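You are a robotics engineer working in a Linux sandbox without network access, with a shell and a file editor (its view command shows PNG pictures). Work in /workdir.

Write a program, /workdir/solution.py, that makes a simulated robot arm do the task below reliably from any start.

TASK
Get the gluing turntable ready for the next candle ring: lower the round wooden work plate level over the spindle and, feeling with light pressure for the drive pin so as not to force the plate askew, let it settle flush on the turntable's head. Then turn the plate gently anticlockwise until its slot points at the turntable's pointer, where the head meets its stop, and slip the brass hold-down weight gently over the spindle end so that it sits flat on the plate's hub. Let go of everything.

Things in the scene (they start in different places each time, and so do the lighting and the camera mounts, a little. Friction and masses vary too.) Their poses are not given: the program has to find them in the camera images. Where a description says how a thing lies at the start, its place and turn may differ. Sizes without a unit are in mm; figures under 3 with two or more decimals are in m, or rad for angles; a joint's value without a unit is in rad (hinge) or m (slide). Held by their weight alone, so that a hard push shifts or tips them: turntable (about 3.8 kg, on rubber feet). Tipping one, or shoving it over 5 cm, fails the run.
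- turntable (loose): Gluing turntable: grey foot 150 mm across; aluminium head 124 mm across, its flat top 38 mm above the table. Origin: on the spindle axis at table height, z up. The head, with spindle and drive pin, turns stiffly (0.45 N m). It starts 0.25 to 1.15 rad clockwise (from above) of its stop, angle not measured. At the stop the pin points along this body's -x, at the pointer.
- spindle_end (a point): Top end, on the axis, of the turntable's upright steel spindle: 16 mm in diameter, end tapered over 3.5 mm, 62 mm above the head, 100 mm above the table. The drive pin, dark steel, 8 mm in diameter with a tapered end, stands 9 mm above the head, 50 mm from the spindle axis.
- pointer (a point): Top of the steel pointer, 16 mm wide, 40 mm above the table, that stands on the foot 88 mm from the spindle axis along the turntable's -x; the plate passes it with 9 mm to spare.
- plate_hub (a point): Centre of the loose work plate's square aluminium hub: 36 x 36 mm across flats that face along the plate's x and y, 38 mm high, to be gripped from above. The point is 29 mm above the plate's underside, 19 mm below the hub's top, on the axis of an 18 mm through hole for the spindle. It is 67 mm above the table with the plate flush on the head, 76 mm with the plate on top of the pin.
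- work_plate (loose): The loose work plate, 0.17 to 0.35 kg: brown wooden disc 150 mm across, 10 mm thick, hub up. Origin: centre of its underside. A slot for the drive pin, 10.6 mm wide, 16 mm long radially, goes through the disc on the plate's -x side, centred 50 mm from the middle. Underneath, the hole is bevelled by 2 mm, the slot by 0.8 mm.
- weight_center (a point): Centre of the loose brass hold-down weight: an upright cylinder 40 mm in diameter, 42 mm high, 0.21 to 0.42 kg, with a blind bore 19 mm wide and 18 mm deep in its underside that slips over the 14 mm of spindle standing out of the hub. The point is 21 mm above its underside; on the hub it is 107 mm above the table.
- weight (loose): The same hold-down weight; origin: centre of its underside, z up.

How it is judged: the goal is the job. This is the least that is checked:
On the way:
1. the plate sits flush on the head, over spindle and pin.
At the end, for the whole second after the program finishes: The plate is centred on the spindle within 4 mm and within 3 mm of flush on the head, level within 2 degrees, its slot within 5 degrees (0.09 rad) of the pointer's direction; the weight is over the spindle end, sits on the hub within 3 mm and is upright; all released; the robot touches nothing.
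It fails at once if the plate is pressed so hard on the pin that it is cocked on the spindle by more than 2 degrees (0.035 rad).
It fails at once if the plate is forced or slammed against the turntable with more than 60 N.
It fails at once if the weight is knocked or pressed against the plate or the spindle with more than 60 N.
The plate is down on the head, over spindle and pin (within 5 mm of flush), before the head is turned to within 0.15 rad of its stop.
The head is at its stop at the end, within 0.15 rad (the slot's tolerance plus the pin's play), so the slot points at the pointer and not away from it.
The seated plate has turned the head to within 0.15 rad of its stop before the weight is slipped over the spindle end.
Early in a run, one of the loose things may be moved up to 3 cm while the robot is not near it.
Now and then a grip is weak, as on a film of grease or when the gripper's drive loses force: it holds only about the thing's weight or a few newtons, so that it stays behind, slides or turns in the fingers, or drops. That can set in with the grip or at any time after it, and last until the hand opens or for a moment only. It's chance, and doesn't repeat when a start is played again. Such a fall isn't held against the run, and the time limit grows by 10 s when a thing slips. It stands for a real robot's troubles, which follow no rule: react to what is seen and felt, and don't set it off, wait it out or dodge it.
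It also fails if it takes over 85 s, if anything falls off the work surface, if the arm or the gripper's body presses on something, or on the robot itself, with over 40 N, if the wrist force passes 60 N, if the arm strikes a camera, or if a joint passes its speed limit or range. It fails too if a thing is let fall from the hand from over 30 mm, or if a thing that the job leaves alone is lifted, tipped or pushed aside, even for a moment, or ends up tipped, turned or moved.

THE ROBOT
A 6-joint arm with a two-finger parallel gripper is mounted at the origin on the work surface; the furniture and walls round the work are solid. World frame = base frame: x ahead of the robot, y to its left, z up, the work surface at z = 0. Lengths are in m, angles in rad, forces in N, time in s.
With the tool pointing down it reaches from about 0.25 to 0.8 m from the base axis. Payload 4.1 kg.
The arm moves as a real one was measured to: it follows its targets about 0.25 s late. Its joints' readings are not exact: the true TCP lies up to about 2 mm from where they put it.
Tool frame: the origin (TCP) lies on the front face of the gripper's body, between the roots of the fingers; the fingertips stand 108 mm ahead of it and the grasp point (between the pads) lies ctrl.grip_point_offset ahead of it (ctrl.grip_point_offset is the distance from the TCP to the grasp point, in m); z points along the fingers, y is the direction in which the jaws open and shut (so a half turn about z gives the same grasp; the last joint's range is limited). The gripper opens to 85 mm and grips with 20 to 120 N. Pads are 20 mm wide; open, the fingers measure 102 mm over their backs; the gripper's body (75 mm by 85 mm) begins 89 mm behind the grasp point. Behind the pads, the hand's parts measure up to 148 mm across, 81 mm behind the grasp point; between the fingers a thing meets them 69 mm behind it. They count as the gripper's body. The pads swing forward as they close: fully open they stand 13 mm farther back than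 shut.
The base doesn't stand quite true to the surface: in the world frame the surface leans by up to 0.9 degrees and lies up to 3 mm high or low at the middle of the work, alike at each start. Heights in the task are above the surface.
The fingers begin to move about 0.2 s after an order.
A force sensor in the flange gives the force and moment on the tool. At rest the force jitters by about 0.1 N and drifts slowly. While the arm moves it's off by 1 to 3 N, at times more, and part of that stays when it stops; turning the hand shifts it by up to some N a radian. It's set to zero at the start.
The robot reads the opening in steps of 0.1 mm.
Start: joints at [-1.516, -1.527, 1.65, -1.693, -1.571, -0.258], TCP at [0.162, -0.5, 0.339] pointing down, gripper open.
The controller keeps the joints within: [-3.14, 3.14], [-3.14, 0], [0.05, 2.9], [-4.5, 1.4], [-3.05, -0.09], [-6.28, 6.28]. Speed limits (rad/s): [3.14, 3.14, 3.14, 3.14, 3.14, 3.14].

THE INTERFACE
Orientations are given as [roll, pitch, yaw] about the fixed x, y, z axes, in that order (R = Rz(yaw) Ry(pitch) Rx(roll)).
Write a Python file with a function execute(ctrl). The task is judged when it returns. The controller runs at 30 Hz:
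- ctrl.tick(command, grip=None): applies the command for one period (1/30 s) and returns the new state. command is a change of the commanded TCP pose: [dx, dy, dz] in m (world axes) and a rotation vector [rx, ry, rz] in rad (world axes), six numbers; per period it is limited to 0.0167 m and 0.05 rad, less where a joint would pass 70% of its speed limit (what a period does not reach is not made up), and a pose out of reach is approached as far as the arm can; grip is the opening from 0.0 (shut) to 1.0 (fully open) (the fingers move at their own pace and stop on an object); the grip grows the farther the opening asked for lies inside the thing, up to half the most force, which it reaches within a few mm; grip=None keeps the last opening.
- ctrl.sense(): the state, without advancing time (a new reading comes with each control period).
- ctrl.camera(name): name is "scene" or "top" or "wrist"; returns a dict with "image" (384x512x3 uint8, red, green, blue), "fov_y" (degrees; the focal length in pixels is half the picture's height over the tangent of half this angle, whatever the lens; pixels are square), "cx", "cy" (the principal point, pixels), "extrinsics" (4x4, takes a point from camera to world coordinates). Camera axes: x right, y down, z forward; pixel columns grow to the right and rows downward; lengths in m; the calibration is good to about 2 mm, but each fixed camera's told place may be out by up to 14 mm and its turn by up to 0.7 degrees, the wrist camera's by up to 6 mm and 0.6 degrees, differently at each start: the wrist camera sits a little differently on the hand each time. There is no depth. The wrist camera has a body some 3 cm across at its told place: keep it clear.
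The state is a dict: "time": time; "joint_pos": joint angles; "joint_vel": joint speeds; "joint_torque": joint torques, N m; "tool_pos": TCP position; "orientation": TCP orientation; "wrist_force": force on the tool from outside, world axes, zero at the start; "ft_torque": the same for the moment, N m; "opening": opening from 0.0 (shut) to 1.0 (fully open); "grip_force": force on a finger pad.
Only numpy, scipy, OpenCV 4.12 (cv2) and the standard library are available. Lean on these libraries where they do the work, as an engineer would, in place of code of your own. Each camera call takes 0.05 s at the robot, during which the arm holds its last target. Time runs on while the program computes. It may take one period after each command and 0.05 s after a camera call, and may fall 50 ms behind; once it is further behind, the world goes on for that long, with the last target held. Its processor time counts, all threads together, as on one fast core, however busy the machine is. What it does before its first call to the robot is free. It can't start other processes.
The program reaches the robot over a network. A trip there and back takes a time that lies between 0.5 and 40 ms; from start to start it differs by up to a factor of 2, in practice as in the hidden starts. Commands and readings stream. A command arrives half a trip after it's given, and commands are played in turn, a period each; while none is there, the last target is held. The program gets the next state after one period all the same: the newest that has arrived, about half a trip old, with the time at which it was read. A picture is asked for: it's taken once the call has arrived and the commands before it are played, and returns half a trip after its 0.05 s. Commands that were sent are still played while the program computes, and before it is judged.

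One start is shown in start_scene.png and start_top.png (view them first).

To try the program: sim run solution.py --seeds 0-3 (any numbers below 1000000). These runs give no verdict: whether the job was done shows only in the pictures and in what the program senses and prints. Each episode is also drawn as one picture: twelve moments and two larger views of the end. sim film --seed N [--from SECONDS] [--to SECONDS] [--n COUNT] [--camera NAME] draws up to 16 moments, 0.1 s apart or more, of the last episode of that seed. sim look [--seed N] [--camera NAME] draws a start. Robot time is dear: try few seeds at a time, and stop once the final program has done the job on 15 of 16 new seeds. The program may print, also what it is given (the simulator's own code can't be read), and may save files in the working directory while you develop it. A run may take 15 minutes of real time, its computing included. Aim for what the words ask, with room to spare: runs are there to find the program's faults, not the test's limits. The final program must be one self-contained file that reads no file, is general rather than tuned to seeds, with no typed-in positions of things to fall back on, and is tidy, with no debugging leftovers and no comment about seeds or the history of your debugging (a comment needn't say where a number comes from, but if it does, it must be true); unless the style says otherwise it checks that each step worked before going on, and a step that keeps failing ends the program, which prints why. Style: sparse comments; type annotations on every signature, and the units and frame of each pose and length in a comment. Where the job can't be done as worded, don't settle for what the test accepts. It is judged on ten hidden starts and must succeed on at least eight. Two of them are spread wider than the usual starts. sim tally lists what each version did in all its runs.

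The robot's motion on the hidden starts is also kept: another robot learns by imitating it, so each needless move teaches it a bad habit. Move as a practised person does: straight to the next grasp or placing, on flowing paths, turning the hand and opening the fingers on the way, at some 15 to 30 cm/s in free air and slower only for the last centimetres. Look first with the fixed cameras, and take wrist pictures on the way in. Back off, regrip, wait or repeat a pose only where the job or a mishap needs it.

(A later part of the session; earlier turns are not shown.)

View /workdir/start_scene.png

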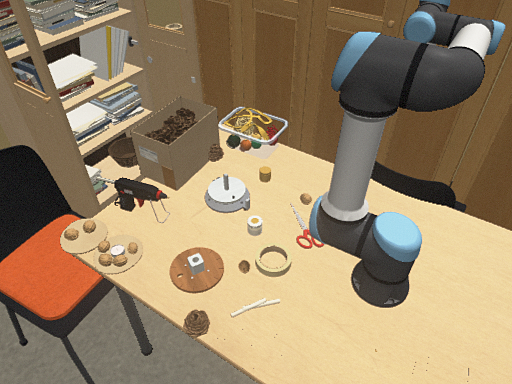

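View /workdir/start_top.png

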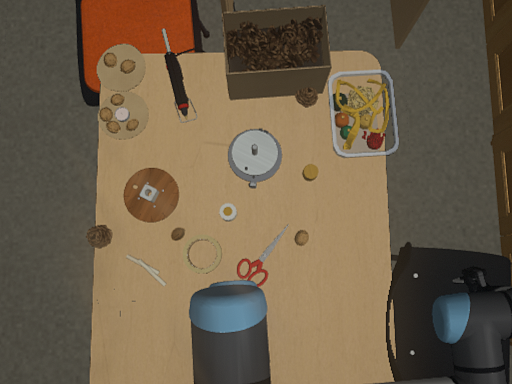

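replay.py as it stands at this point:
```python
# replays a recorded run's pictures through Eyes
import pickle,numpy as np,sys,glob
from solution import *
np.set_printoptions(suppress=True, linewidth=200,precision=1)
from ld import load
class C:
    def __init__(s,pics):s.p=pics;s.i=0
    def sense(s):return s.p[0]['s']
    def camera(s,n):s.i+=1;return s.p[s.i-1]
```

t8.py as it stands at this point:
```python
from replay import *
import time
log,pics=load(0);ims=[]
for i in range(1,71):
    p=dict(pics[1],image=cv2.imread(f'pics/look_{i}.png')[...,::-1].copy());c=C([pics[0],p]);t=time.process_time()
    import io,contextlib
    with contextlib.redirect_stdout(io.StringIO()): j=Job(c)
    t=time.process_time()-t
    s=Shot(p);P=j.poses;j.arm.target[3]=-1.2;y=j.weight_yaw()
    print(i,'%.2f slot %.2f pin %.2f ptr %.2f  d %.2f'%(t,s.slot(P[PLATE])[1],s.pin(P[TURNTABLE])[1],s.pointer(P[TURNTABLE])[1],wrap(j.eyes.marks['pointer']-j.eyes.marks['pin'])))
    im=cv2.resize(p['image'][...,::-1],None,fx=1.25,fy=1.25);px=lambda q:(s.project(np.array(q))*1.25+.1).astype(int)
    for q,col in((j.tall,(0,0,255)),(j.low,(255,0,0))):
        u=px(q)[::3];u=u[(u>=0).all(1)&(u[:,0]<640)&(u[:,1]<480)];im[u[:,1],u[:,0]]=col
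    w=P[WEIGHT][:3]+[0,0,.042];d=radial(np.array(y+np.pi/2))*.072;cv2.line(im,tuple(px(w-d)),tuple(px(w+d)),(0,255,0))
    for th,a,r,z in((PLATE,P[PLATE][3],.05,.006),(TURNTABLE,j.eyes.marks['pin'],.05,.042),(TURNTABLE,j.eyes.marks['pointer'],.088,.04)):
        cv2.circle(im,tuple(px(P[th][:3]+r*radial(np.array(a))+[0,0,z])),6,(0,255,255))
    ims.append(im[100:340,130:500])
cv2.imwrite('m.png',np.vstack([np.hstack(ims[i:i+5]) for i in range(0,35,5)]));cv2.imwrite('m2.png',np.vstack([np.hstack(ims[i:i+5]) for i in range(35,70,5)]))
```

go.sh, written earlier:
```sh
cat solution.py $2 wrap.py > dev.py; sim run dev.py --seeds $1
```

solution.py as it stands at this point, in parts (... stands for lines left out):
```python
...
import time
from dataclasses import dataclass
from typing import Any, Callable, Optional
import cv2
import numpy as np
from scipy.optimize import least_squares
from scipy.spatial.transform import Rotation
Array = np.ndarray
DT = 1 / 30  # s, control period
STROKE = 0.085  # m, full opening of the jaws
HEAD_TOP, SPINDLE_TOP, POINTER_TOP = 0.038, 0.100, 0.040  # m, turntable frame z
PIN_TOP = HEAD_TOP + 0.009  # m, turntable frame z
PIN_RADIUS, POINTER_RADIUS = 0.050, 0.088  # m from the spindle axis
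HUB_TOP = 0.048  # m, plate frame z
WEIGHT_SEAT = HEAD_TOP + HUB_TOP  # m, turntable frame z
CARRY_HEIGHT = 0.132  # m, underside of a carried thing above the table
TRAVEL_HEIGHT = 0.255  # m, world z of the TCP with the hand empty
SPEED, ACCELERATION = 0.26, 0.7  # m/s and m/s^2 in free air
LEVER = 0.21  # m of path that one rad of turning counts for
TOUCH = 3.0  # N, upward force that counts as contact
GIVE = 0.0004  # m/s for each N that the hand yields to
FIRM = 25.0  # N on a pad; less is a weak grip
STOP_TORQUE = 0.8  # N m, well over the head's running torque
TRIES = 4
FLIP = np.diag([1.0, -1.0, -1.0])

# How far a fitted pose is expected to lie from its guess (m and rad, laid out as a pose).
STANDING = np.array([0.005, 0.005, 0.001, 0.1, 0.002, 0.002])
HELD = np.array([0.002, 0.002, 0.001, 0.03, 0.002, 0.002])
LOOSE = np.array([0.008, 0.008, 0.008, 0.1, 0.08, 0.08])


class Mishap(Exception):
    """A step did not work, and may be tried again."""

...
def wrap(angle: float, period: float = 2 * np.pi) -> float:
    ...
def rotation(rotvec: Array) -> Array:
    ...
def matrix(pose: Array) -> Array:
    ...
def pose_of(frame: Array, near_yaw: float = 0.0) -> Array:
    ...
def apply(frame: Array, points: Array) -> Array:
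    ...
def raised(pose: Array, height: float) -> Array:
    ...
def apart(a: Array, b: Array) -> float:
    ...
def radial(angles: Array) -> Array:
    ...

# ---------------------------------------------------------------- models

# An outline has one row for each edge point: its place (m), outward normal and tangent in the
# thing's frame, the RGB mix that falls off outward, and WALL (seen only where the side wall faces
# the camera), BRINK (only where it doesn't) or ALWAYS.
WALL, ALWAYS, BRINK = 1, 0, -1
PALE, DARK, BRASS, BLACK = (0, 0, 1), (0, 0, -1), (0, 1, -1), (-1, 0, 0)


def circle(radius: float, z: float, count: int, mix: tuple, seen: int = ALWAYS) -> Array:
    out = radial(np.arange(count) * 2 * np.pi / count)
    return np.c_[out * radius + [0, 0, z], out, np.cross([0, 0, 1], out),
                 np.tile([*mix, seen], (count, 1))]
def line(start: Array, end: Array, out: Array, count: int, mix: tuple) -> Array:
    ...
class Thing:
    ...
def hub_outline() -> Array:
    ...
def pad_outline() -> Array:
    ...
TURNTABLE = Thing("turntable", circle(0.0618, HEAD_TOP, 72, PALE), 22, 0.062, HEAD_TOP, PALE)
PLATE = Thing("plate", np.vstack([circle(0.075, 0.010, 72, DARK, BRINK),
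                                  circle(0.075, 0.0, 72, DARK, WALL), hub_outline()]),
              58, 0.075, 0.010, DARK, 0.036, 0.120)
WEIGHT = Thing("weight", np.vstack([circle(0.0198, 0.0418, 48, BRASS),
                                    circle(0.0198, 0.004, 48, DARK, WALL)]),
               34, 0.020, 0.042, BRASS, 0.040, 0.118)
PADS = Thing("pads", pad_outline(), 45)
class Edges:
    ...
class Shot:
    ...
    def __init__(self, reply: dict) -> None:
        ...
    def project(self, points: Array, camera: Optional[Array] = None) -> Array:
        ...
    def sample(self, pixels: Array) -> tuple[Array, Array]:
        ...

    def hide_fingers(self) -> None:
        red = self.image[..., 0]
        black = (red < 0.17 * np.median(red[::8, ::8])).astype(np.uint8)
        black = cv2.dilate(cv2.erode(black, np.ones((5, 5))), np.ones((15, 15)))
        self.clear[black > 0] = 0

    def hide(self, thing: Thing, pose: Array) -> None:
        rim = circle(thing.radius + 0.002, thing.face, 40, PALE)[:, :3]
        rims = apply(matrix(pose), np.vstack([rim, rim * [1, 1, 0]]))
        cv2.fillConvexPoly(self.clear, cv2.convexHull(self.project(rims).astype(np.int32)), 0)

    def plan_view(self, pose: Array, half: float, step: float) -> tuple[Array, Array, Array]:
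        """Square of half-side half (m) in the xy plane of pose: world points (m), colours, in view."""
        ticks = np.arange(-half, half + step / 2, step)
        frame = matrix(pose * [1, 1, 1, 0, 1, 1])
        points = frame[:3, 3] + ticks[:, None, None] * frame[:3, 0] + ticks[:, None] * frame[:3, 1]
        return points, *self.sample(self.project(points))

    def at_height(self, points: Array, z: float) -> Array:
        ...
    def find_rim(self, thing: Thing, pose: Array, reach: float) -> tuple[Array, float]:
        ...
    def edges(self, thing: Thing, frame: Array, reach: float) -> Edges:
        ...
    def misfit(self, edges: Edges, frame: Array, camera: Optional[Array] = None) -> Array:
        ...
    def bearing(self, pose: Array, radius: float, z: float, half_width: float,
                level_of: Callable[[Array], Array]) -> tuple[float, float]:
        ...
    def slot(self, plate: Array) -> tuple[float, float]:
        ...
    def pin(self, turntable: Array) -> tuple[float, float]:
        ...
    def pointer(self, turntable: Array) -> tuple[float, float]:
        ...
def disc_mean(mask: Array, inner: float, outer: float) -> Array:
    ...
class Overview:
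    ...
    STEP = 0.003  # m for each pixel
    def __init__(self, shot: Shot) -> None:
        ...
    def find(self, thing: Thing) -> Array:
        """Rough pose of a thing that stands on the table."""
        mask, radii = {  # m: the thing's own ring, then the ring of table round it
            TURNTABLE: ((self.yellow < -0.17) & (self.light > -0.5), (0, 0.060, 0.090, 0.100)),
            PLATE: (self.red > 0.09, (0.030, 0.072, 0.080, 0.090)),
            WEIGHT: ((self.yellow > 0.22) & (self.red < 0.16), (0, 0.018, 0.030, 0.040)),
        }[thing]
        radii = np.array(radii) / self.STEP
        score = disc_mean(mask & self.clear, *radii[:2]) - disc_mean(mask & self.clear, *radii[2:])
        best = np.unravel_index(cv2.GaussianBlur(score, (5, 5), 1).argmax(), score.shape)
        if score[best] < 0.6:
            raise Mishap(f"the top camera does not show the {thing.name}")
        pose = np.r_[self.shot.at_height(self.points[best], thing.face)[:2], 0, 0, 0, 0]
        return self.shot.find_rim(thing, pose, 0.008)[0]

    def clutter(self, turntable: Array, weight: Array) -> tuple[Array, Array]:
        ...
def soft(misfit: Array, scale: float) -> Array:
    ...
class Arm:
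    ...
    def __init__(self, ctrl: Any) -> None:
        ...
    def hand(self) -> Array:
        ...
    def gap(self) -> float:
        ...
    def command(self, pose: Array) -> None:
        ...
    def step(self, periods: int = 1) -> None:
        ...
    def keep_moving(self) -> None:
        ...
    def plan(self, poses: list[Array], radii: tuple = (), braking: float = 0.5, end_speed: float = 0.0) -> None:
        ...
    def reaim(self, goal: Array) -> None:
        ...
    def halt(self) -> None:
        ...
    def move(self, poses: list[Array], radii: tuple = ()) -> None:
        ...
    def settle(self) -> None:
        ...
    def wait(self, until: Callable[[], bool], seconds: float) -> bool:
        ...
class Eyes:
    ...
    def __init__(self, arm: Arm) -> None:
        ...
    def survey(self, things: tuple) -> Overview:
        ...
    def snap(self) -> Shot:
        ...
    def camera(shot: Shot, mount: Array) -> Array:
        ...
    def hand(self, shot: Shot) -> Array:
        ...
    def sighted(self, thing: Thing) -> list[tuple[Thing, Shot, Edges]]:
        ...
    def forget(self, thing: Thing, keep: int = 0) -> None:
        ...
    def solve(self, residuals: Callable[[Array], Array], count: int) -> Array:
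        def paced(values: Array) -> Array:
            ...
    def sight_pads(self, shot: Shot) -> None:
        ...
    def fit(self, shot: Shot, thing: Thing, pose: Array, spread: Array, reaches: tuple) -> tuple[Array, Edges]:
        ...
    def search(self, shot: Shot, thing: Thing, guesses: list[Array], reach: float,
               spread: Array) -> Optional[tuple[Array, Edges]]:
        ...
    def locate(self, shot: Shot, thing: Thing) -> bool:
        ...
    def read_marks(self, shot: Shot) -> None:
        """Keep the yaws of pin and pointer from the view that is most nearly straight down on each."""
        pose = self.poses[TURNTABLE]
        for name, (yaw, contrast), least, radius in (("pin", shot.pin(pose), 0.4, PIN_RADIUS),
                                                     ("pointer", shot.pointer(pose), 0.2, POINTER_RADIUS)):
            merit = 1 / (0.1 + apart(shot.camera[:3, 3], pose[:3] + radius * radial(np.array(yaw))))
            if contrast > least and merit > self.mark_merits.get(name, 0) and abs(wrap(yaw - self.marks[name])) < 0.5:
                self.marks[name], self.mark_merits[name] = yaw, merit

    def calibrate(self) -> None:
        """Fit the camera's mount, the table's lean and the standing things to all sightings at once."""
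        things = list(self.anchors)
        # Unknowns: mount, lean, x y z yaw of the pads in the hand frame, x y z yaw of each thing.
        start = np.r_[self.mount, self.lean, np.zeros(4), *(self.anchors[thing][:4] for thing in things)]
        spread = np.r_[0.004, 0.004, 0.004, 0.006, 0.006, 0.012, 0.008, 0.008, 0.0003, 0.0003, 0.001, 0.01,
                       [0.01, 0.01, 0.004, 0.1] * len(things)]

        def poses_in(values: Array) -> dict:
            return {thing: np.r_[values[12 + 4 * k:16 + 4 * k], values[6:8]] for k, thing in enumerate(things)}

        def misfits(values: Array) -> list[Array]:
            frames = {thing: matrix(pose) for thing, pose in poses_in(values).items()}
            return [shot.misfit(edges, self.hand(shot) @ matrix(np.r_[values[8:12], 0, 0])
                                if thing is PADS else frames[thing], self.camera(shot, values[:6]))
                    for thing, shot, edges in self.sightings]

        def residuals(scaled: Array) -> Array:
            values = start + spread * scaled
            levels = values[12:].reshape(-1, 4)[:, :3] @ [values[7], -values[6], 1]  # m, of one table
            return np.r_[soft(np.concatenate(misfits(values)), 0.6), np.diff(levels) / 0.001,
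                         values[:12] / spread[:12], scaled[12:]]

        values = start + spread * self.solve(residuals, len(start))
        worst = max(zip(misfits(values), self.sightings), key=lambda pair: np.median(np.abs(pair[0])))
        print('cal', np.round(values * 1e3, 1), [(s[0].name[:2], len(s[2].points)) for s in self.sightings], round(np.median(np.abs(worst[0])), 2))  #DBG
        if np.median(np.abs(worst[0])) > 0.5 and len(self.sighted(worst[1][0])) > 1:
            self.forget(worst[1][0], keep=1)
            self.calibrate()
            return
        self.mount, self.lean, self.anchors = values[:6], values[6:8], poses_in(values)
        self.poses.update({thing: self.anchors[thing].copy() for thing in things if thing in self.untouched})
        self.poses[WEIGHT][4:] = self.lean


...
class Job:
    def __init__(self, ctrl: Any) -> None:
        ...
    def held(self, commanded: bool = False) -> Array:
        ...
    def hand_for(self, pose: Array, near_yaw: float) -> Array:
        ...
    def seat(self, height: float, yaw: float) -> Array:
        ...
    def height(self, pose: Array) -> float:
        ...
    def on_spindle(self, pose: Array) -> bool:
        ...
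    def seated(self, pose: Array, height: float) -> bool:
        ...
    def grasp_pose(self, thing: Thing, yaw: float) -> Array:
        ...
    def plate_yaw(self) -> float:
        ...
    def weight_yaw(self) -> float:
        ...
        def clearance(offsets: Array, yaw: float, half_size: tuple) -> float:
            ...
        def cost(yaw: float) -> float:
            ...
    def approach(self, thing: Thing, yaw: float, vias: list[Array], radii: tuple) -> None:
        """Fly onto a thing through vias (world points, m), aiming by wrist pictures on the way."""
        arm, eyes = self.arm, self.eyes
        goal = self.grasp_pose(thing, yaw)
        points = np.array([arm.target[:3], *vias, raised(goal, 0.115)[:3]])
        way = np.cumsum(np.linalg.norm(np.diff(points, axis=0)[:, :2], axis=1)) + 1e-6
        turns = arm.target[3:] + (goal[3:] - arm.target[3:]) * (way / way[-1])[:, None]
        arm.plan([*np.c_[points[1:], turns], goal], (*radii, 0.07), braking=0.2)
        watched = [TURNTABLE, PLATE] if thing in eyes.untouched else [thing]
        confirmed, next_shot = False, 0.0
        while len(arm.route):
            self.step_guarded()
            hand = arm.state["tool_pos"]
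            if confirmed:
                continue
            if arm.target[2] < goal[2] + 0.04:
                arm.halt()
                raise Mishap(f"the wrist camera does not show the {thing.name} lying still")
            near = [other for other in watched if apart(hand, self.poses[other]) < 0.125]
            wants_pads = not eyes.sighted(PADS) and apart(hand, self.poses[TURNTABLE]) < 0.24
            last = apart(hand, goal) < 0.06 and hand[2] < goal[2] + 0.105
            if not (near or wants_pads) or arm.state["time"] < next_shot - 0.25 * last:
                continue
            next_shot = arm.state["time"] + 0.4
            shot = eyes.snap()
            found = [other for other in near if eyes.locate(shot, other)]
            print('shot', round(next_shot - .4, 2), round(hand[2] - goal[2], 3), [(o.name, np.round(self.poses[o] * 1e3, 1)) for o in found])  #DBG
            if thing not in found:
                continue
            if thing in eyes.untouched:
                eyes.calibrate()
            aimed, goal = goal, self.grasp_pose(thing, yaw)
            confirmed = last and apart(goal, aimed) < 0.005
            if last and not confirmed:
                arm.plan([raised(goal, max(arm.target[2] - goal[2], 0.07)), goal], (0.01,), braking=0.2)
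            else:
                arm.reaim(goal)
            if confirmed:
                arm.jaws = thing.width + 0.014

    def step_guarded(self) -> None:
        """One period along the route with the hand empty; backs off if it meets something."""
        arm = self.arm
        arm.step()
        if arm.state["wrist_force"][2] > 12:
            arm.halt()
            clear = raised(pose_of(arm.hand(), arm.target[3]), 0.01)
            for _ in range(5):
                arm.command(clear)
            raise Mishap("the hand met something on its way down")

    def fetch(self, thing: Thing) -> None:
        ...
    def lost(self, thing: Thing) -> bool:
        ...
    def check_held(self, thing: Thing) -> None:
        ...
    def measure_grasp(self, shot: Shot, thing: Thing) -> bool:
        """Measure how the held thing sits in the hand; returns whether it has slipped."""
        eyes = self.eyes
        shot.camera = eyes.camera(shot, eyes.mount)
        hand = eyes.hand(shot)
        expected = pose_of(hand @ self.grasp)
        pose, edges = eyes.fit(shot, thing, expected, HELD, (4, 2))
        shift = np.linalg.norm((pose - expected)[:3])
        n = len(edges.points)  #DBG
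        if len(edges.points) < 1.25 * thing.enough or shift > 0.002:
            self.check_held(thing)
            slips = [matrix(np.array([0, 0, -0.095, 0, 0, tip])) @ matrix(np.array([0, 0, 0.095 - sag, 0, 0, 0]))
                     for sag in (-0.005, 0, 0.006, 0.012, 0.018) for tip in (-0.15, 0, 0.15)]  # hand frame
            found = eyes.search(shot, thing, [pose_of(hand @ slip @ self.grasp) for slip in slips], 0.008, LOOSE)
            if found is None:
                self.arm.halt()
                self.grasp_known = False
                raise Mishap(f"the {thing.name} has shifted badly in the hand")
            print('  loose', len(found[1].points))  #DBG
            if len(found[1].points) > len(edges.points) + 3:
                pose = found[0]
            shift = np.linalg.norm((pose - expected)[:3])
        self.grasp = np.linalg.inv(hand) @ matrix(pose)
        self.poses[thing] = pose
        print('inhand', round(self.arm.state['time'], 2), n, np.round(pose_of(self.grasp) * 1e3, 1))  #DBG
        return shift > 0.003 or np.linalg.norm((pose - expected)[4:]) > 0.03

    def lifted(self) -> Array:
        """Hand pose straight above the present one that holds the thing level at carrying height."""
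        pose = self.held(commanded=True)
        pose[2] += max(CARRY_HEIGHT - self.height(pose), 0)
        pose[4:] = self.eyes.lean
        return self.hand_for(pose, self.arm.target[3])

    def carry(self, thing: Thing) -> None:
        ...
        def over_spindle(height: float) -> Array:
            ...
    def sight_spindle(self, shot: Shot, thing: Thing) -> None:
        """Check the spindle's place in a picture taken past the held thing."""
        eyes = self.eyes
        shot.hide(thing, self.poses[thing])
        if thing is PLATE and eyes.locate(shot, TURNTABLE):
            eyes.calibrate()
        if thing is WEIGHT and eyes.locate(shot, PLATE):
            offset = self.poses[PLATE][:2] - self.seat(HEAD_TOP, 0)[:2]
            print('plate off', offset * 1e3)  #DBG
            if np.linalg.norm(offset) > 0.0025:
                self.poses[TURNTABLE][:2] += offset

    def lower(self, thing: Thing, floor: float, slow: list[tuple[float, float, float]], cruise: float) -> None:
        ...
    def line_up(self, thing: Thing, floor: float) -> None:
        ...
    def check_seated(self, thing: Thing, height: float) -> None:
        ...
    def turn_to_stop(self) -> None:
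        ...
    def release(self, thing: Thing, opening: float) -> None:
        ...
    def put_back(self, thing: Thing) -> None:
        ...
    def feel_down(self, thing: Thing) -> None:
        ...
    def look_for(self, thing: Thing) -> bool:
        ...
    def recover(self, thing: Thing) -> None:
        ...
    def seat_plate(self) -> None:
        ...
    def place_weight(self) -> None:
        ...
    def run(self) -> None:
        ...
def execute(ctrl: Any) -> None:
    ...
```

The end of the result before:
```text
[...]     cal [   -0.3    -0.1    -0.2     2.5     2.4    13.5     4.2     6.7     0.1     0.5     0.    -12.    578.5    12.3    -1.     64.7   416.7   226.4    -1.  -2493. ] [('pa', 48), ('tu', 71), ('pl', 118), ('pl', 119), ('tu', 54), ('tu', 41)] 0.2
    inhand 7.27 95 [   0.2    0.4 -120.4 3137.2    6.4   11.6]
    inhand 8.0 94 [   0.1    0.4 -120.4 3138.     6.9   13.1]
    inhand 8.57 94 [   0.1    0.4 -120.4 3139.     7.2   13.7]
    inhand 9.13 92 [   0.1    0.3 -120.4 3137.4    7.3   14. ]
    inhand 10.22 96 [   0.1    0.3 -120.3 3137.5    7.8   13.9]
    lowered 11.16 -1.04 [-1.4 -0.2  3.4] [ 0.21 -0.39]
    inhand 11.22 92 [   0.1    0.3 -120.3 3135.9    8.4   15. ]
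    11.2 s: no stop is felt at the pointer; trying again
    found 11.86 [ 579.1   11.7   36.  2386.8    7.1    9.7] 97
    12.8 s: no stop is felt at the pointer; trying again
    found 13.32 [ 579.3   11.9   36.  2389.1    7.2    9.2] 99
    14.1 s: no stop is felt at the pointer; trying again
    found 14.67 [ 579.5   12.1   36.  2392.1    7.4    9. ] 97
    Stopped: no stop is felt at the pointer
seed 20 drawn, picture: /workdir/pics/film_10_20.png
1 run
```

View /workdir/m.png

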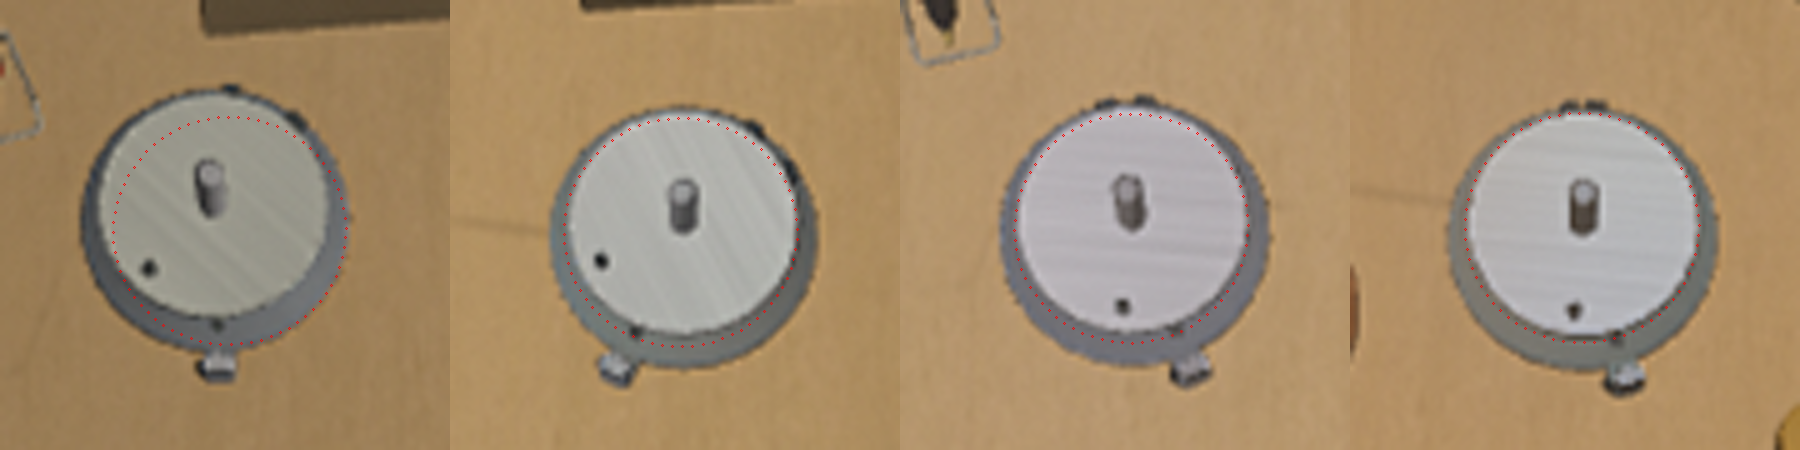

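```bash
cd /workdir; python3 - <<'E'
from replay import *
log,pics=load(5)
im=[cv2.putText(p['image'][...,::-1].copy(),'%.1f'%p['s']['time'],(5,25),0,.8,(0,0,255),2) for p in pics[2:14]]
cv2.imwrite('m.png',np.vstack([np.hstack(im[i:i+4]) for i in range(0,12,4)]))
c=C(pics);e=Eyes(Arm(c));e.survey((TURNTABLE,PLATE,WEIGHT))
for i in range(3):
    s=e.snap();print(s.find_rim(TURNTABLE,e.poses[TURNTABLE],.06),e.locate(s,TURNTABLE),e.poses[TURNTABLE]*1e3,[len(x[2].points) for x in e.sightings])
E
```

View /workdir/m.png

```text
(array([0.6, 0. , 0. , 0. , 0. , 0. ]), 0.27731913328170776) True [596.5  22.5  -0.1  -0.    0.1   0. ] [48, 22]
(array([ 0.6,  0. , -0. , -0. ,  0. ,  0. ]), 0.5862019658088684) True [596.7  22.2  -0.4  95.    0.1   0.4] [48, 22, 50]
(array([ 0.6,  0. , -0. ,  0.1,  0. ,  0. ]), 0.9011823534965515) True [578.5  13.   -0.7  -9.4   0.    0.6] [48, 71]
```

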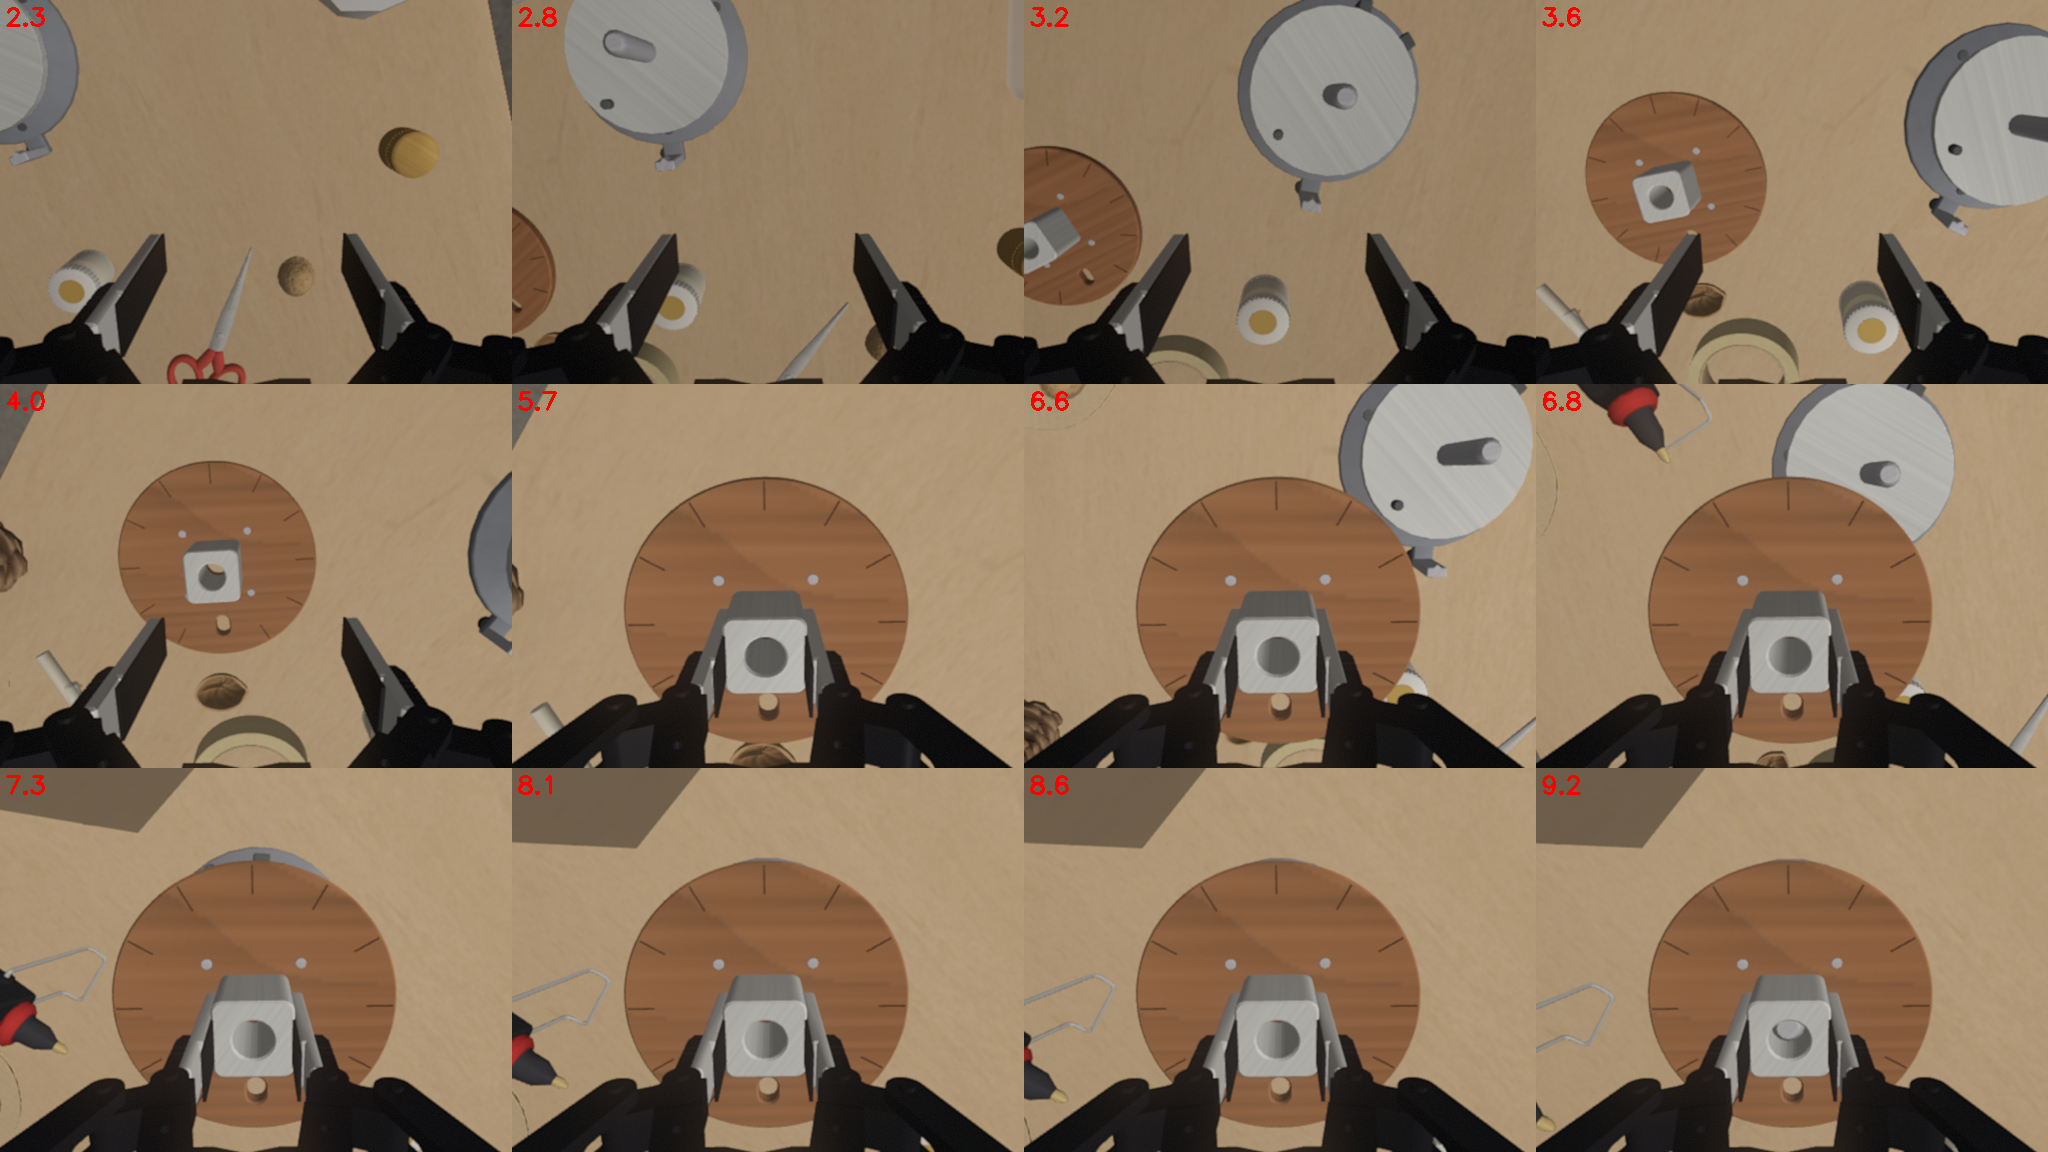

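```bash
cd /workdir; cat > ed.py <<'E'
s=open('solution.py').read()
def rep(a,b):
    global s
    assert s.count(a)==1,a
    s=s.replace(a,b)
def between(a,b,new):
    global s
    i=s.index(a);j=s.index(b,i) if b else len(s);s=s[:i]+new+s[j:]
def save(): open('solution.py','w').write(s)
E
python3 - <<'E'
from ed import *
rep("find_rim(thing, pose, 0.008)[0]","find_rim(thing, pose, 0.022)[0]")
rep("PALE, DARK, BRASS, BLACK = (0, 0, 1),","PALE, DARK, BRASS, BLACK = (0, 0.4, 0.6),")
rep("red < 0.17 *","red < 0.25 *")
between("    def hide(self","    def plan_view",'''    def hide(self, pose: Array, radius: float, height: float) -> None:
        """Mask out an upright cylinder (m) that stands on pose."""
        rim = radius * radial(np.arange(40) * np.pi / 20)
        rims = apply(matrix(pose), np.vstack([rim, rim + [0, 0, height]]))
        cv2.fillConvexPoly(self.clear, cv2.convexHull(self.project(rims).astype(np.int32)), 0)

''')
rep("shot.hide(thing, self.poses[thing])","shot.hide(self.poses[thing], thing.radius + 0.002, thing.face)")
between("        for name, (yaw, contrast), least, radius in","    def calibrate",'''        shot.hide(raised(pose, HEAD_TOP), 0.009, SPINDLE_TOP - HEAD_TOP)
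        for name, (yaw, contrast), least, radius, (low, high) in (  # low and high: rad from the known pin
                ("pin", shot.pin(pose), 0.4, PIN_RADIUS, (-0.5, 0.5)),
                ("pointer", shot.pointer(pose), 0.2, POINTER_RADIUS, (0.15, 1.3))):
            merit = 1 / (0.1 + apart(shot.camera[:3, 3], pose[:3] + radius * radial(np.array(yaw))))
            if contrast > least and merit > self.mark_merits.get(name, 0) and low < wrap(yaw - self.marks["pin"]) < high:
                self.marks[name], self.mark_merits[name] = yaw, merit

''')
rep("HELD = np.array([0.002, 0.002, 0.001, 0.03, 0.002, 0.002])","HELD = np.array([0.002, 0.002, 0.001, 0.03, 0.0002, 0.0002])")
between("        confirmed, next_shot = False, 0.0","    def step_guarded",'''        seen, confirmed, last_shot = False, False, -1.0
        while len(arm.route):
            self.step_guarded()
            hand = arm.state["tool_pos"]
            if confirmed:
                continue
            if arm.target[2] < goal[2] + (0.012 if seen else 0.05):
                arm.halt()
                raise Mishap(f"the wrist camera does not show the {thing.name} lying still")
            near = [other for other in watched if apart(hand, self.poses[other]) < 0.125]
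            wants_pads = not eyes.sighted(PADS) and apart(hand, self.poses[TURNTABLE]) < 0.24
            last = hand[2] < goal[2] + 0.07
            if not (near or wants_pads) or arm.state["time"] < last_shot + (0.2 if last else 0.4):
                continue
            last_shot = arm.state["time"]
            shot = eyes.snap()
            found = [other for other in near if eyes.locate(shot, other)]
            print('shot', round(last_shot, 2), round(hand[2] - goal[2], 3), [(o.name, np.round(self.poses[o] * 1e3, 1)) for o in found])  #DBG
            if thing not in found:
                continue
            if thing in eyes.untouched:
                eyes.calibrate()
            aimed, goal = goal, self.grasp_pose(thing, yaw)
            seen, confirmed = True, last and apart(goal, aimed) < 0.005
            if arm.target[2] < goal[2] + 0.065 and apart(goal, aimed) >= 0.005:
                arm.plan([raised(goal, 0.055), goal], (0.01,), braking=0.2)
            else:
                arm.reaim(goal)
            if confirmed:
                arm.jaws = thing.width + 0.014

''')
between("        pose, edges = eyes.fit(shot, thing, expected, HELD","    def lifted",'''        pose, edges = eyes.fit(shot, thing, expected, HELD, (4, 2))
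        free = eyes.fit(shot, thing, pose, LOOSE, (3, 2))
        print('inhand', round(self.arm.state['time'], 2), len(edges.points), len(free[1].points), np.round(pose_of(np.linalg.inv(hand) @ matrix(pose)) * 1e3, 1), np.round((free[0] - pose) * 1e3, 1))  #DBG
        if np.linalg.norm((free[0] - pose)[4:]) > 0.035 and len(free[1].points) > len(edges.points):
            pose, edges = free
        if len(edges.points) < 1.2 * thing.enough or np.linalg.norm((pose - expected)[:3]) > 0.002:
            self.check_held(thing)
            slips = [matrix(np.array([0, 0, -0.095, 0, 0, tip])) @ matrix(np.array([0, 0, 0.095 - sag, 0, 0, 0]))
                     for sag in (-0.005, 0, 0.006, 0.012, 0.018) for tip in (-0.15, 0, 0.15)]  # hand frame
            found = eyes.search(shot, thing, [pose_of(hand @ slip @ self.grasp) for slip in slips], 0.008, LOOSE)
            if found is None:
                self.arm.halt()
                self.grasp_known = False
                raise Mishap(f"the {thing.name} has shifted badly in the hand")
            print('  loose', len(found[1].points), np.round(pose_of(np.linalg.inv(hand) @ matrix(found[0])) * 1e3, 1))  #DBG
            if len(found[1].points) > len(edges.points) + 3:
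                pose = found[0]
        self.grasp = np.linalg.inv(hand) @ matrix(pose)
        self.poses[thing] = pose
        return np.linalg.norm((pose - expected)[:3]) > 0.003 or np.linalg.norm((pose - expected)[4:]) > 0.03

''')
save()
E
OMP_NUM_THREADS=1 python3 t8.py | awk '{print $4,$6,$8,$10}' | python3 -c "
import sys,numpy as np;a=np.loadtxt(sys.stdin);print(a.min(0),a.max(0))"; sh go.sh 3-4;  sh go.sh 20-20
```

```text
[0.43 0.32 0.31 0.27] [0.8  0.64 0.6  1.12]
seed 3: ran (27.97 s, 0.33 s of it while the program computed)
  peaks (forces smoothed over 0.04 s; joint_speed as a share of its limit): {'wrist_N': 18.08, 'joint_speed': 0.22}
  printed:
    runs/007_261.pkl
    {'turntable': array([ 587., -113.,    0.,    0.]), 'plate': array([ 490.,  264.,    0., 2222.]), 'weight': array([ 381., -215.,    0.,    0.])} {'pin': 2.1501831423599214, 'pointer': -3.0872634886350356}
    shot 1.97 0.168 []
    shot 2.43 0.151 [('turntable', array([ 584.8, -100.5,   -0.1,   19.6,    0.7,    0.5]))]
    shot 2.84 0.138 [('turntable', array([ 585.4, -100.6,   -0.1,    6.5,    0.8,    0.6]))]
    shot 3.74 0.121 [('plate', array([ 488.6,  276.7,   -1.8, 2218.4,    1.1,    2.8]))]
    cal [   1.     0.8    0.3    6.    -2.     9.6   -2.4    3.5   -0.    -0.     0.1   -4.2  585.7 -101.7   -0.2   10.9  489.8  276.2   -2.5 2214.2] [('pa', 48), ('tu', 64), ('tu', 72), ('pl', 113)] 0.17
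    shot 4.15 0.102 [('plate', array([ 469.7,  275.9,   -2.1, 2214.7,   -1.2,    4.5]))]
    cal [   1.     1.     0.3    7.2   -2.     9.5   -1.8    3.6   -0.    -0.     0.    -4.1  585.8 -101.8   -0.3   13.2  469.9  275.7   -2.1 2214. ] [('pa', 48), ('tu', 64), ('tu', 72), ('pl', 113)] 0.19
    shot 4.38 0.067 [('plate', array([ 469.8,  275.6,   -2. , 2213.2,   -1.4,    4.3]))]
    cal [   0.7    1.     0.3    6.8   -0.1   10.1   -2.1    6.1   -0.    -0.     0.    -5.8  585.5 -101.9   -0.5   15.4  469.6  275.6   -2.  2213.9] [('pa', 48), ('tu', 64), ('tu', 72), ('pl', 113), ('pl', 116)] 0.19
    inhand 6.39 97 97 [    0.1    -0.2  -120.5 -3138.7    -0.4     0.2] [-0.   0.   0.  -0.2  1.4  1.5]
    inhand 7.72 97 97 [    0.1    -0.2  -120.5 -3138.4    -0.4     0.2] [-0.   0.   0.  -1.4  0.9  1.7]
    cal [   0.5    0.9    0.3    7.     0.4   12.5   -2.6    6.9    0.     0.1   -0.    -9.   585.5 -102.3   -0.5   12.   469.7  275.6   -2.  2211.8] [('pa', 48), ('tu', 64), ('tu', 72), ('pl', 113), ('pl', 116), ('tu', 34)] 0.28
    inhand 7.97 95 96 [    0.1    -0.1  -120.6 -3138.9    -0.5     0.2] [-0.   0.  -0.  -2.8  0.8  2.9]
    cal [   0.1    1.     0.2    7.7    2.6   12.1   -3.2    7.5    0.     0.    -0.    -9.8  585.3 -102.4   -1.1   21.6  469.6  275.4   -2.1 2212.3] [('pa', 48), ('tu', 64), ('tu', 72), ('pl', 113), ('pl', 116), ('tu', 34), ('tu', 33)] 0.35
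    inhand 8.3 97 97 [    0.1    -0.2  -120.6 -3136.9    -0.5     0.2] [-0.  -0.  -0.  -3.5 -1.4  3.5]
    inhand 9.03 97 97 [    0.1    -0.2  -120.6 -3136.3    -0.6     0.3] [-0.   0.  -0.  -3.1 -1.1  3.4]
    inhand 9.6 96 96 [    0.1    -0.2  -120.5 -3136.1    -0.6     0.3] [-0.   0.  -0.  -3.5 -1.2  3.5]
    inhand 10.14 92 92 [    0.2    -0.2  -120.5 -3137.2    -0.6     0.3] [-0.   0.  -0.  -5.2 -0.6  3.6]
    inhand 11.24 91 92 [    0.1    -0.2  -120.5 -3137.4    -0.7     0.3] [-0.  -0.   0.  -2.5 -2.2  2.8]
    lowered 12.32 -1.27 [-0.9  0.1  3.8] [-0.07 -0.03]
    inhand 12.38 86 87 [    0.1    -0.1  -120.5 -3135.3    -0.7     0.3] [-0.   0.  -0.  -2.8 -0.2  2.7]
    stop 16.02 0.06612562370900932
    inhand 16.05 87 87 [   0.2    0.1 -120.5 3140.5   -0.7    0.3] [ 0.   0.  -0.  -2.6 -0.2 -2.3]
    16.5 s: the wrist camera does not show the weight lying still; trying again
    found 19.29 [ 380.9 -202.5   -0.7    0.2   -2.9    8.1] 68
    shot 19.39 0.178 [('weight', array([ 380.7, -202.5,   -1.6,   -0.2,   -2.7,    8.4]))]
    shot 19.8 0.16 [('weight', array([ 380.5, -202.3,   -2.3,   -0.5,   -2.5,    8.9]))]
    shot 20.2 0.087 [('weight', array([ 380.2, -202.4,   -2.1,   -0.6,   -2.2,    9.3]))]
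    shot 20.41 0.053 [('weight', array([ 380.2, -202.3,   -1.5,   -0.8,   -1.7,    9.9]))]
    inhand 22.01 51 50 [   0.1    0.1 -118.2 -108.9    1.     0.5] [-0.   0.1  0.1  0.   3.   2.1]
    inhand 22.92 50 52 [   0.2    0.1 -118.2 -108.9    1.     0.5] [-0.1  0.1 -0.  -0.1  3.1  2.4]
    plate off [0.25429833 1.29359121]
    inhand 23.25 50 52 [   0.2    0.1 -118.2 -108.9    1.     0.5] [-0.1  0.1  0.  -0.1  2.3  2.9]
    inhand 24.05 49 50 [   0.2    0.1 -118.1 -108.9    1.     0.5] [-0.2  0.1  0.1  0.2  2.6  5.7]
    lowered 25.19 -1.03 [-0.8  0.5  3.4] [-0.2   0.07]
    inhand 25.26 50 51 [   0.3    0.1 -117.6 -108.9    1.     0.6] [-0.2  0.   0.1  0.2  1.5  8.7]
    final 26.59 [-0.1  0.1 -0.5 -0.8  0.2  1.4]
    Done: the plate is seated and at its stop, and the weight is on the hub
seed 4: ran (25.58 s, 0.25 s of it while the program computed)
  peaks (forces smoothed over 0.04 s; joint_speed as a share of its limit): {'wrist_N': 11.88, 'joint_speed': 0.42}
  printed:
    runs/006_262.pkl
    {'turntable': array([ 551., -111.,    0.,    0.]), 'plate': array([  505.,   183.,     0., -3058.]), 'weight': array([ 455., -328.,    0.,    0.])} {'pin': 2.177266978026805, 'pointer': 2.765903141724597}
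    shot 1.87 0.169 []
    shot 2.3 0.152 [('turntable', array([ 561.8, -116. ,   -0.1,   24.9,    0.5,    0.5]))]
    shot 2.7 0.138 [('turntable', array([ 562.6, -116.3,   -0.4,  132.3,    0.4,    0.9]))]
    shot 3.3 0.123 [('plate', array([  513.2,   181.3,    -1.7, -3048.8,     0.8,     3.6]))]
    cal [    1.1     3.5    -6.6     7.     -2.1    13.7    -4.6     9.7     0.     -0.     -0.3    -6.7   562.4  -117.9    -1.4   -36.2   514.    180.2    -3.1 -3052.6] [('pa', 48), ('tu', 59), ('tu', 72), ('pl', 117)] 0.19
    shot 3.7 0.104 [('plate', array([  514.1,   179.3,    -2.5, -3045.1,    -4.1,    10.2]))]
    cal [    1.4     4.1    -6.6    10.5    -3.4    13.     -6.9     8.7     0.     -0.     -0.4    -5.1   562.7  -118.5    -1.3   -37.7   514.3   179.     -2.8 -3045.5] [('pa', 48), ('tu', 59), ('tu', 72), ('pl', 117), ('pl', 118)] 0.23
    shot 3.93 0.069 [('plate', array([  514.3,   179. ,    -2.4, -3044.2,    -6.7,     9. ]))]
    cal [    1.4     3.8    -6.5     8.7    -3.3    13.     -5.4     9.2     0.     -0.     -0.5    -5.2   562.6  -118.2    -1.3   -42.7   514.2   179.2    -2.6 -3044.2] [('pa', 48), ('tu', 59), ('tu', 72), ('pl', 117), ('pl', 118), ('pl', 114)] 0.24
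    inhand 5.57 93 91 [   -0.2    -0.1  -120.4 -1579.6    -0.4     0.1] [-0.   0.   0.  -2.8  0.5  1.9]
    inhand 6.57 92 95 [   -0.2    -0.1  -120.4 -1579.9    -0.4     0.1] [ 0.   0.  -0.  -0.5  1.6  1.1]
    cal [    1.5     4.1    -6.4     8.1    -1.     14.3    -4.6    11.9    -0.4    -0.6    -0.4    -7.    561.5  -117.9    -1.5   -35.    513.3   179.6    -2.5 -3044.1] [('pa', 48), ('tu', 59), ('tu', 72), ('pl', 117), ('pl', 118), ('pl', 114), ('tu', 42)] 0.24
    inhand 6.83 86 90 [   -0.7    -0.8  -120.4 -1582.3    -0.4     0.1] [ 0.   0.  -0.   0.1  4.   1.8]
    cal [    1.3     4.2    -6.3     7.6    -1.3    14.5    -3.8    11.6    -0.5    -0.3    -0.4    -7.3   561.8  -117.5    -1.7   -24.5   513.6   179.9    -2.5 -3044.3] [('pa', 48), ('tu', 59), ('tu', 72), ('pl', 117), ('pl', 118), ('pl', 114), ('tu', 42), ('tu', 36)] 0.34
    inhand 7.2 86 89 [   -0.9    -0.5  -120.4 -1582.8    -0.5     0.1] [0.  0.  0.  0.1 4.5 0.8]
    inhand 7.93 89 90 [   -0.8    -0.5  -120.4 -1581.8    -0.5     0.2] [ 0.1 -0.  -0.  -2.   4.1  0.7]
    inhand 8.5 88 91 [   -0.8    -0.5  -120.4 -1581.6    -0.5     0.2] [ 0.   0.   0.  -1.   4.1  0.8]
    inhand 9.07 93 89 [   -0.8    -0.5  -120.4 -1581.2    -0.6     0.2] [ 0.   0.   0.  -0.6  3.8 -0.6]
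    inhand 10.13 87 87 [   -0.9    -0.5  -120.3 -1580.8    -0.6     0.2] [ 0.  -0.  -0.  -4.2  3.3  1.7]
    lowered 10.93 -0.51 [-1.   0.5  4.4] [ 0.16 -0.06]
    inhand 11.0 85 88 [   -0.8    -0.5  -120.3 -1580.5    -0.6     0.2] [-0.  -0.   0.  -3.4  4.5  4.3]
    stop 13.6 0.05208697071578339
    inhand 13.63 84 84 [   -1.     -0.5  -120.3 -1593.     -0.6     0.2] [-0.   0.  -0.  -2.3  2.6  3.7]
    14.0 s: the wrist camera does not show the weight lying still; trying again
    found 16.81 [ 468.7 -337.8   -0.4    0.1   -3.1   11.1] 68
    shot 16.91 0.177 [('weight', array([ 468.7, -337.8,   -0.7,    0. ,   -2.4,   10.6]))]
    shot 17.31 0.173 [('weight', array([ 468.8, -337.4,   -1.1,   -0. ,   -1.7,   10.1]))]
    shot 17.71 0.152 [('weight', array([ 468.7, -337. ,   -1.2,    0. ,   -1.1,    9.5]))]
    shot 18.11 0.11 [('weight', array([ 468.9, -336.6,   -1.3,    0. ,   -0.5,    9.1]))]
    shot 18.34 0.069 [('weight', array([ 469.1, -336.6,   -1.3,    0.1,   -0.1,    8.6]))]
    inhand 20.01 56 56 [   0.    -0.5 -118.7 3026.1   -0.8   -0.5] [ 0.1  0.1  0.  -0.   3.7 -3.3]
    inhand 20.98 53 53 [   0.    -0.5 -118.7 3026.1   -0.8   -0.5] [ 0.1  0.2  0.   0.1  6.7 -2.5]
    plate off [0.78566331 1.40340436]
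    inhand 21.31 53 53 [  -0.    -0.4 -118.9 3026.1   -0.9   -0.5] [ 0.2  0.1  0.1  0.3  3.3 -5.9]
    inhand 22.11 50 53 [   0.1   -0.4 -118.3 3026.1   -0.9   -0.4] [ 0.1  0.   0.3  0.1  1.9 -8.2]
    lowered 22.84 0.72 [-0.6 -0.6  3.5] [-0.33  0.  ]
    inhand 22.91 52 53 [   0.2   -0.4 -118.1 3026.2   -0.9   -0.4] [ 0.2  0.1  0.1  0.   3.6 -7.5]
    final 24.21 [-0.5  0.   1.4  0.3  0.4 -0.7]
    Done: the plate is seated and at its stop, and the weight is on the hub
seed 3 drawn, picture: /workdir/pics/film_12_3.png
seed 4 drawn, picture: /workdir/pics/film_12_4.png
2 run
seed 20: ran (27.52 s, 0.37 s of it while the program computed)
  peaks (forces smoothed over 0.04 s; joint_speed as a share of its limit): {'wrist_N': 14.03, 'joint_speed': 0.28}
  printed:
    runs/008_298.pkl
    {'turntable': array([596.,   8.,   0.,   0.]), 'plate': array([  413.,   213.,     0., -2485.]), 'weight': array([ 397., -313.,    0.,    0.])} {'pin': 2.376826146802374, 'pointer': -3.1203586146882785}
    shot 2.31 0.163 []
    shot 2.77 0.147 [('turntable', array([596.7,  21.9,  -0. , -16.1,   0.2,   0.4]))]
    shot 3.17 0.134 [('turntable', array([578.7,  13. ,  -0.1, -32.1,   0.1,   0.7]))]
    shot 3.6 0.123 [('plate', array([  415.5,   225.9,    -0.9, -2481.6,     3.4,     3.5]))]
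    cal [   -0.6    -0.2    -0.3     1.6     4.9     3.9     3.6     5.9    -0.     -0.      0.1    -2.2   578.8    12.4    -1.6    57.2   415.7   225.5    -1.2 -2482.7] [('pa', 48), ('tu', 72), ('pl', 117)] 0.16
    shot 4.0 0.09 [('plate', array([  416.8,   225.8,    -0.8, -2485. ,     5.7,     7.4]))]
    cal [   -0.2     0.2    -0.3     5.      4.1    15.2     5.3     3.8     0.1     0.1    -0.    -14.4   579.2    11.6    -1.5    71.2   417.5   226.     -1.1 -2496. ] [('pa', 48), ('tu', 72), ('pl', 117), ('pl', 118)] 0.2
    shot 4.33 0.042 [('plate', array([  417.5,   226.2,    -0.8, -2490.7,     6.2,     4. ]))]
    cal [    0.2     0.6    -0.4     6.8     2.2    13.7     7.6     4.9     0.1     0.1     0.    -11.5   579.4    12.     -1.5    72.7   417.6   226.4    -0.9 -2491.3] [('pa', 48), ('tu', 72), ('pl', 117), ('pl', 118), ('pl', 101)] 0.22
    inhand 5.9 77 77 [   0.1   -0.1 -120.5 3131.4    0.2    0.2] [-0.  -0.  -0.  -4.5 -0.   4.1]
    inhand 6.73 76 85 [   0.2   -0.1 -120.7 3125.7    0.2    0.2] [-0.1 -0.   0.1  5.7  7.   7.6]
    cal [    0.1     0.5    -0.2     6.      2.2    13.9     6.7     5.7    -0.      0.1    -0.1   -11.9   579.1    12.     -0.9    12.8   417.3   226.3    -1.  -2491.5] [('pa', 48), ('tu', 72), ('pl', 117), ('pl', 118), ('pl', 101), ('tu', 55)] 0.22
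    inhand 7.0 74 96 [   0.    -0.  -120.9 3128.     0.3    0.3] [-0.1  0.   0.1 -1.2  8.4  7.8]
    cal [   -0.1     0.4    -0.2     5.      2.1    14.3     6.2     6.5    -0.1     0.4    -0.1   -12.5   578.8    12.1    -1.2    30.6   417.    226.4    -1.  -2491.7] [('pa', 48), ('tu', 72), ('pl', 117), ('pl', 118), ('pl', 101), ('tu', 55), ('tu', 42)] 0.21
    inhand 7.37 72 93 [  -0.     0.2 -121.  3132.3    0.3    0.4] [-0.2  0.1  0.2 -3.4 11.4  5.2]
    inhand 8.1 69 93 [  -0.1    0.2 -121.  3134.     0.3    0.4] [-0.1  0.1  0.2 -7.4 12.3  3.8]
      loose 94 [  -0.2    0.2 -120.8 3127.3    7.2   11.5]
    inhand 8.65 92 94 [  -0.2    0.2 -120.9 3126.5    7.2   11.5] [-0.   0.  -0.  -0.6  0.2 -0.2]
    inhand 9.21 91 91 [  -0.2    0.2 -120.9 3127.8    7.2   11.5] [-0.   0.  -0.  -0.2  0.6  0.2]
    inhand 10.47 89 87 [  -0.2    0.2 -120.8 3125.5    7.2   11.5] [-0.   0.   0.  -0.2  1.4 -1.2]
    lowered 11.34 -0.64 [-0.7  0.6  3.3] [-0.1   0.31]
    inhand 11.41 84 91 [  -0.     0.  -120.8 3127.3    7.2   11.5] [ 0.1 -0.1 -0.  -3.  -6.8 -4.4]
    stop 14.84 0.07923621371335576
    inhand 14.88 81 78 [  -0.2    0.3 -120.8 3102.3    7.2   11.4] [ 0.  -0.  -0.   2.3  1.4 -3.3]
    15.3 s: the wrist camera does not show the weight lying still; trying again
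    found 18.51 [ 398.7 -296.8   -2.3   -0.1    6.6    6.7] 63
    shot 18.61 0.179 [('weight', array([ 398.6, -296.8,   -2.6,   -0.1,    6.9,    6.6]))]
    shot 19.01 0.161 [('weight', array([ 398.6, -296.6,   -2.8,   -0.2,    7. ,    6.9]))]
    shot 19.41 0.088 [('weight', array([ 399. , -296.4,   -1.8,   -0.4,    7.1,    7.5]))]
    shot 19.61 0.054 [('weight', array([ 399.2, -296.3,   -1.2,   -0.3,    6.8,    8.3]))]
    inhand 21.21 50 49 [   0.4    0.3 -118.3  -86.9    0.9    0.5] [-0.1 -0.1  0.2 -0.1 -3.7  6.5]
    inhand 22.64 55 53 [   0.5    0.2 -118.2  -86.9    0.9    0.6] [-0.1 -0.1  0.2 -0.3 -3.   7.3]
    plate off [-0.22912286  1.40180698]
    inhand 22.94 52 52 [   0.5    0.3 -118.1  -86.9    0.9    0.6] [-0.2 -0.1  0.  -0.2 -3.8  7.7]
    inhand 23.74 52 50 [   0.5    0.3 -118.1  -86.9    0.9    0.6] [-0.2 -0.1  0.2  0.  -4.6  9.8]
    lowered 24.74 -0.37 [0.3 1.1 3.5] [0.09 0.14]
    inhand 24.81 46 51 [   0.4    0.3 -117.9  -86.9    0.9    0.6] [-0.3 -0.2  0.3  0.  -4.4 13.8]
    final 26.14 [ 0.1 -0.  -0.1 -0.2  0.2  1.1]
    Done: the plate is seated and at its stop, and the weight is on the hub
seed 20 drawn, picture: /workdir/pics/film_13_20.png
1 run
```

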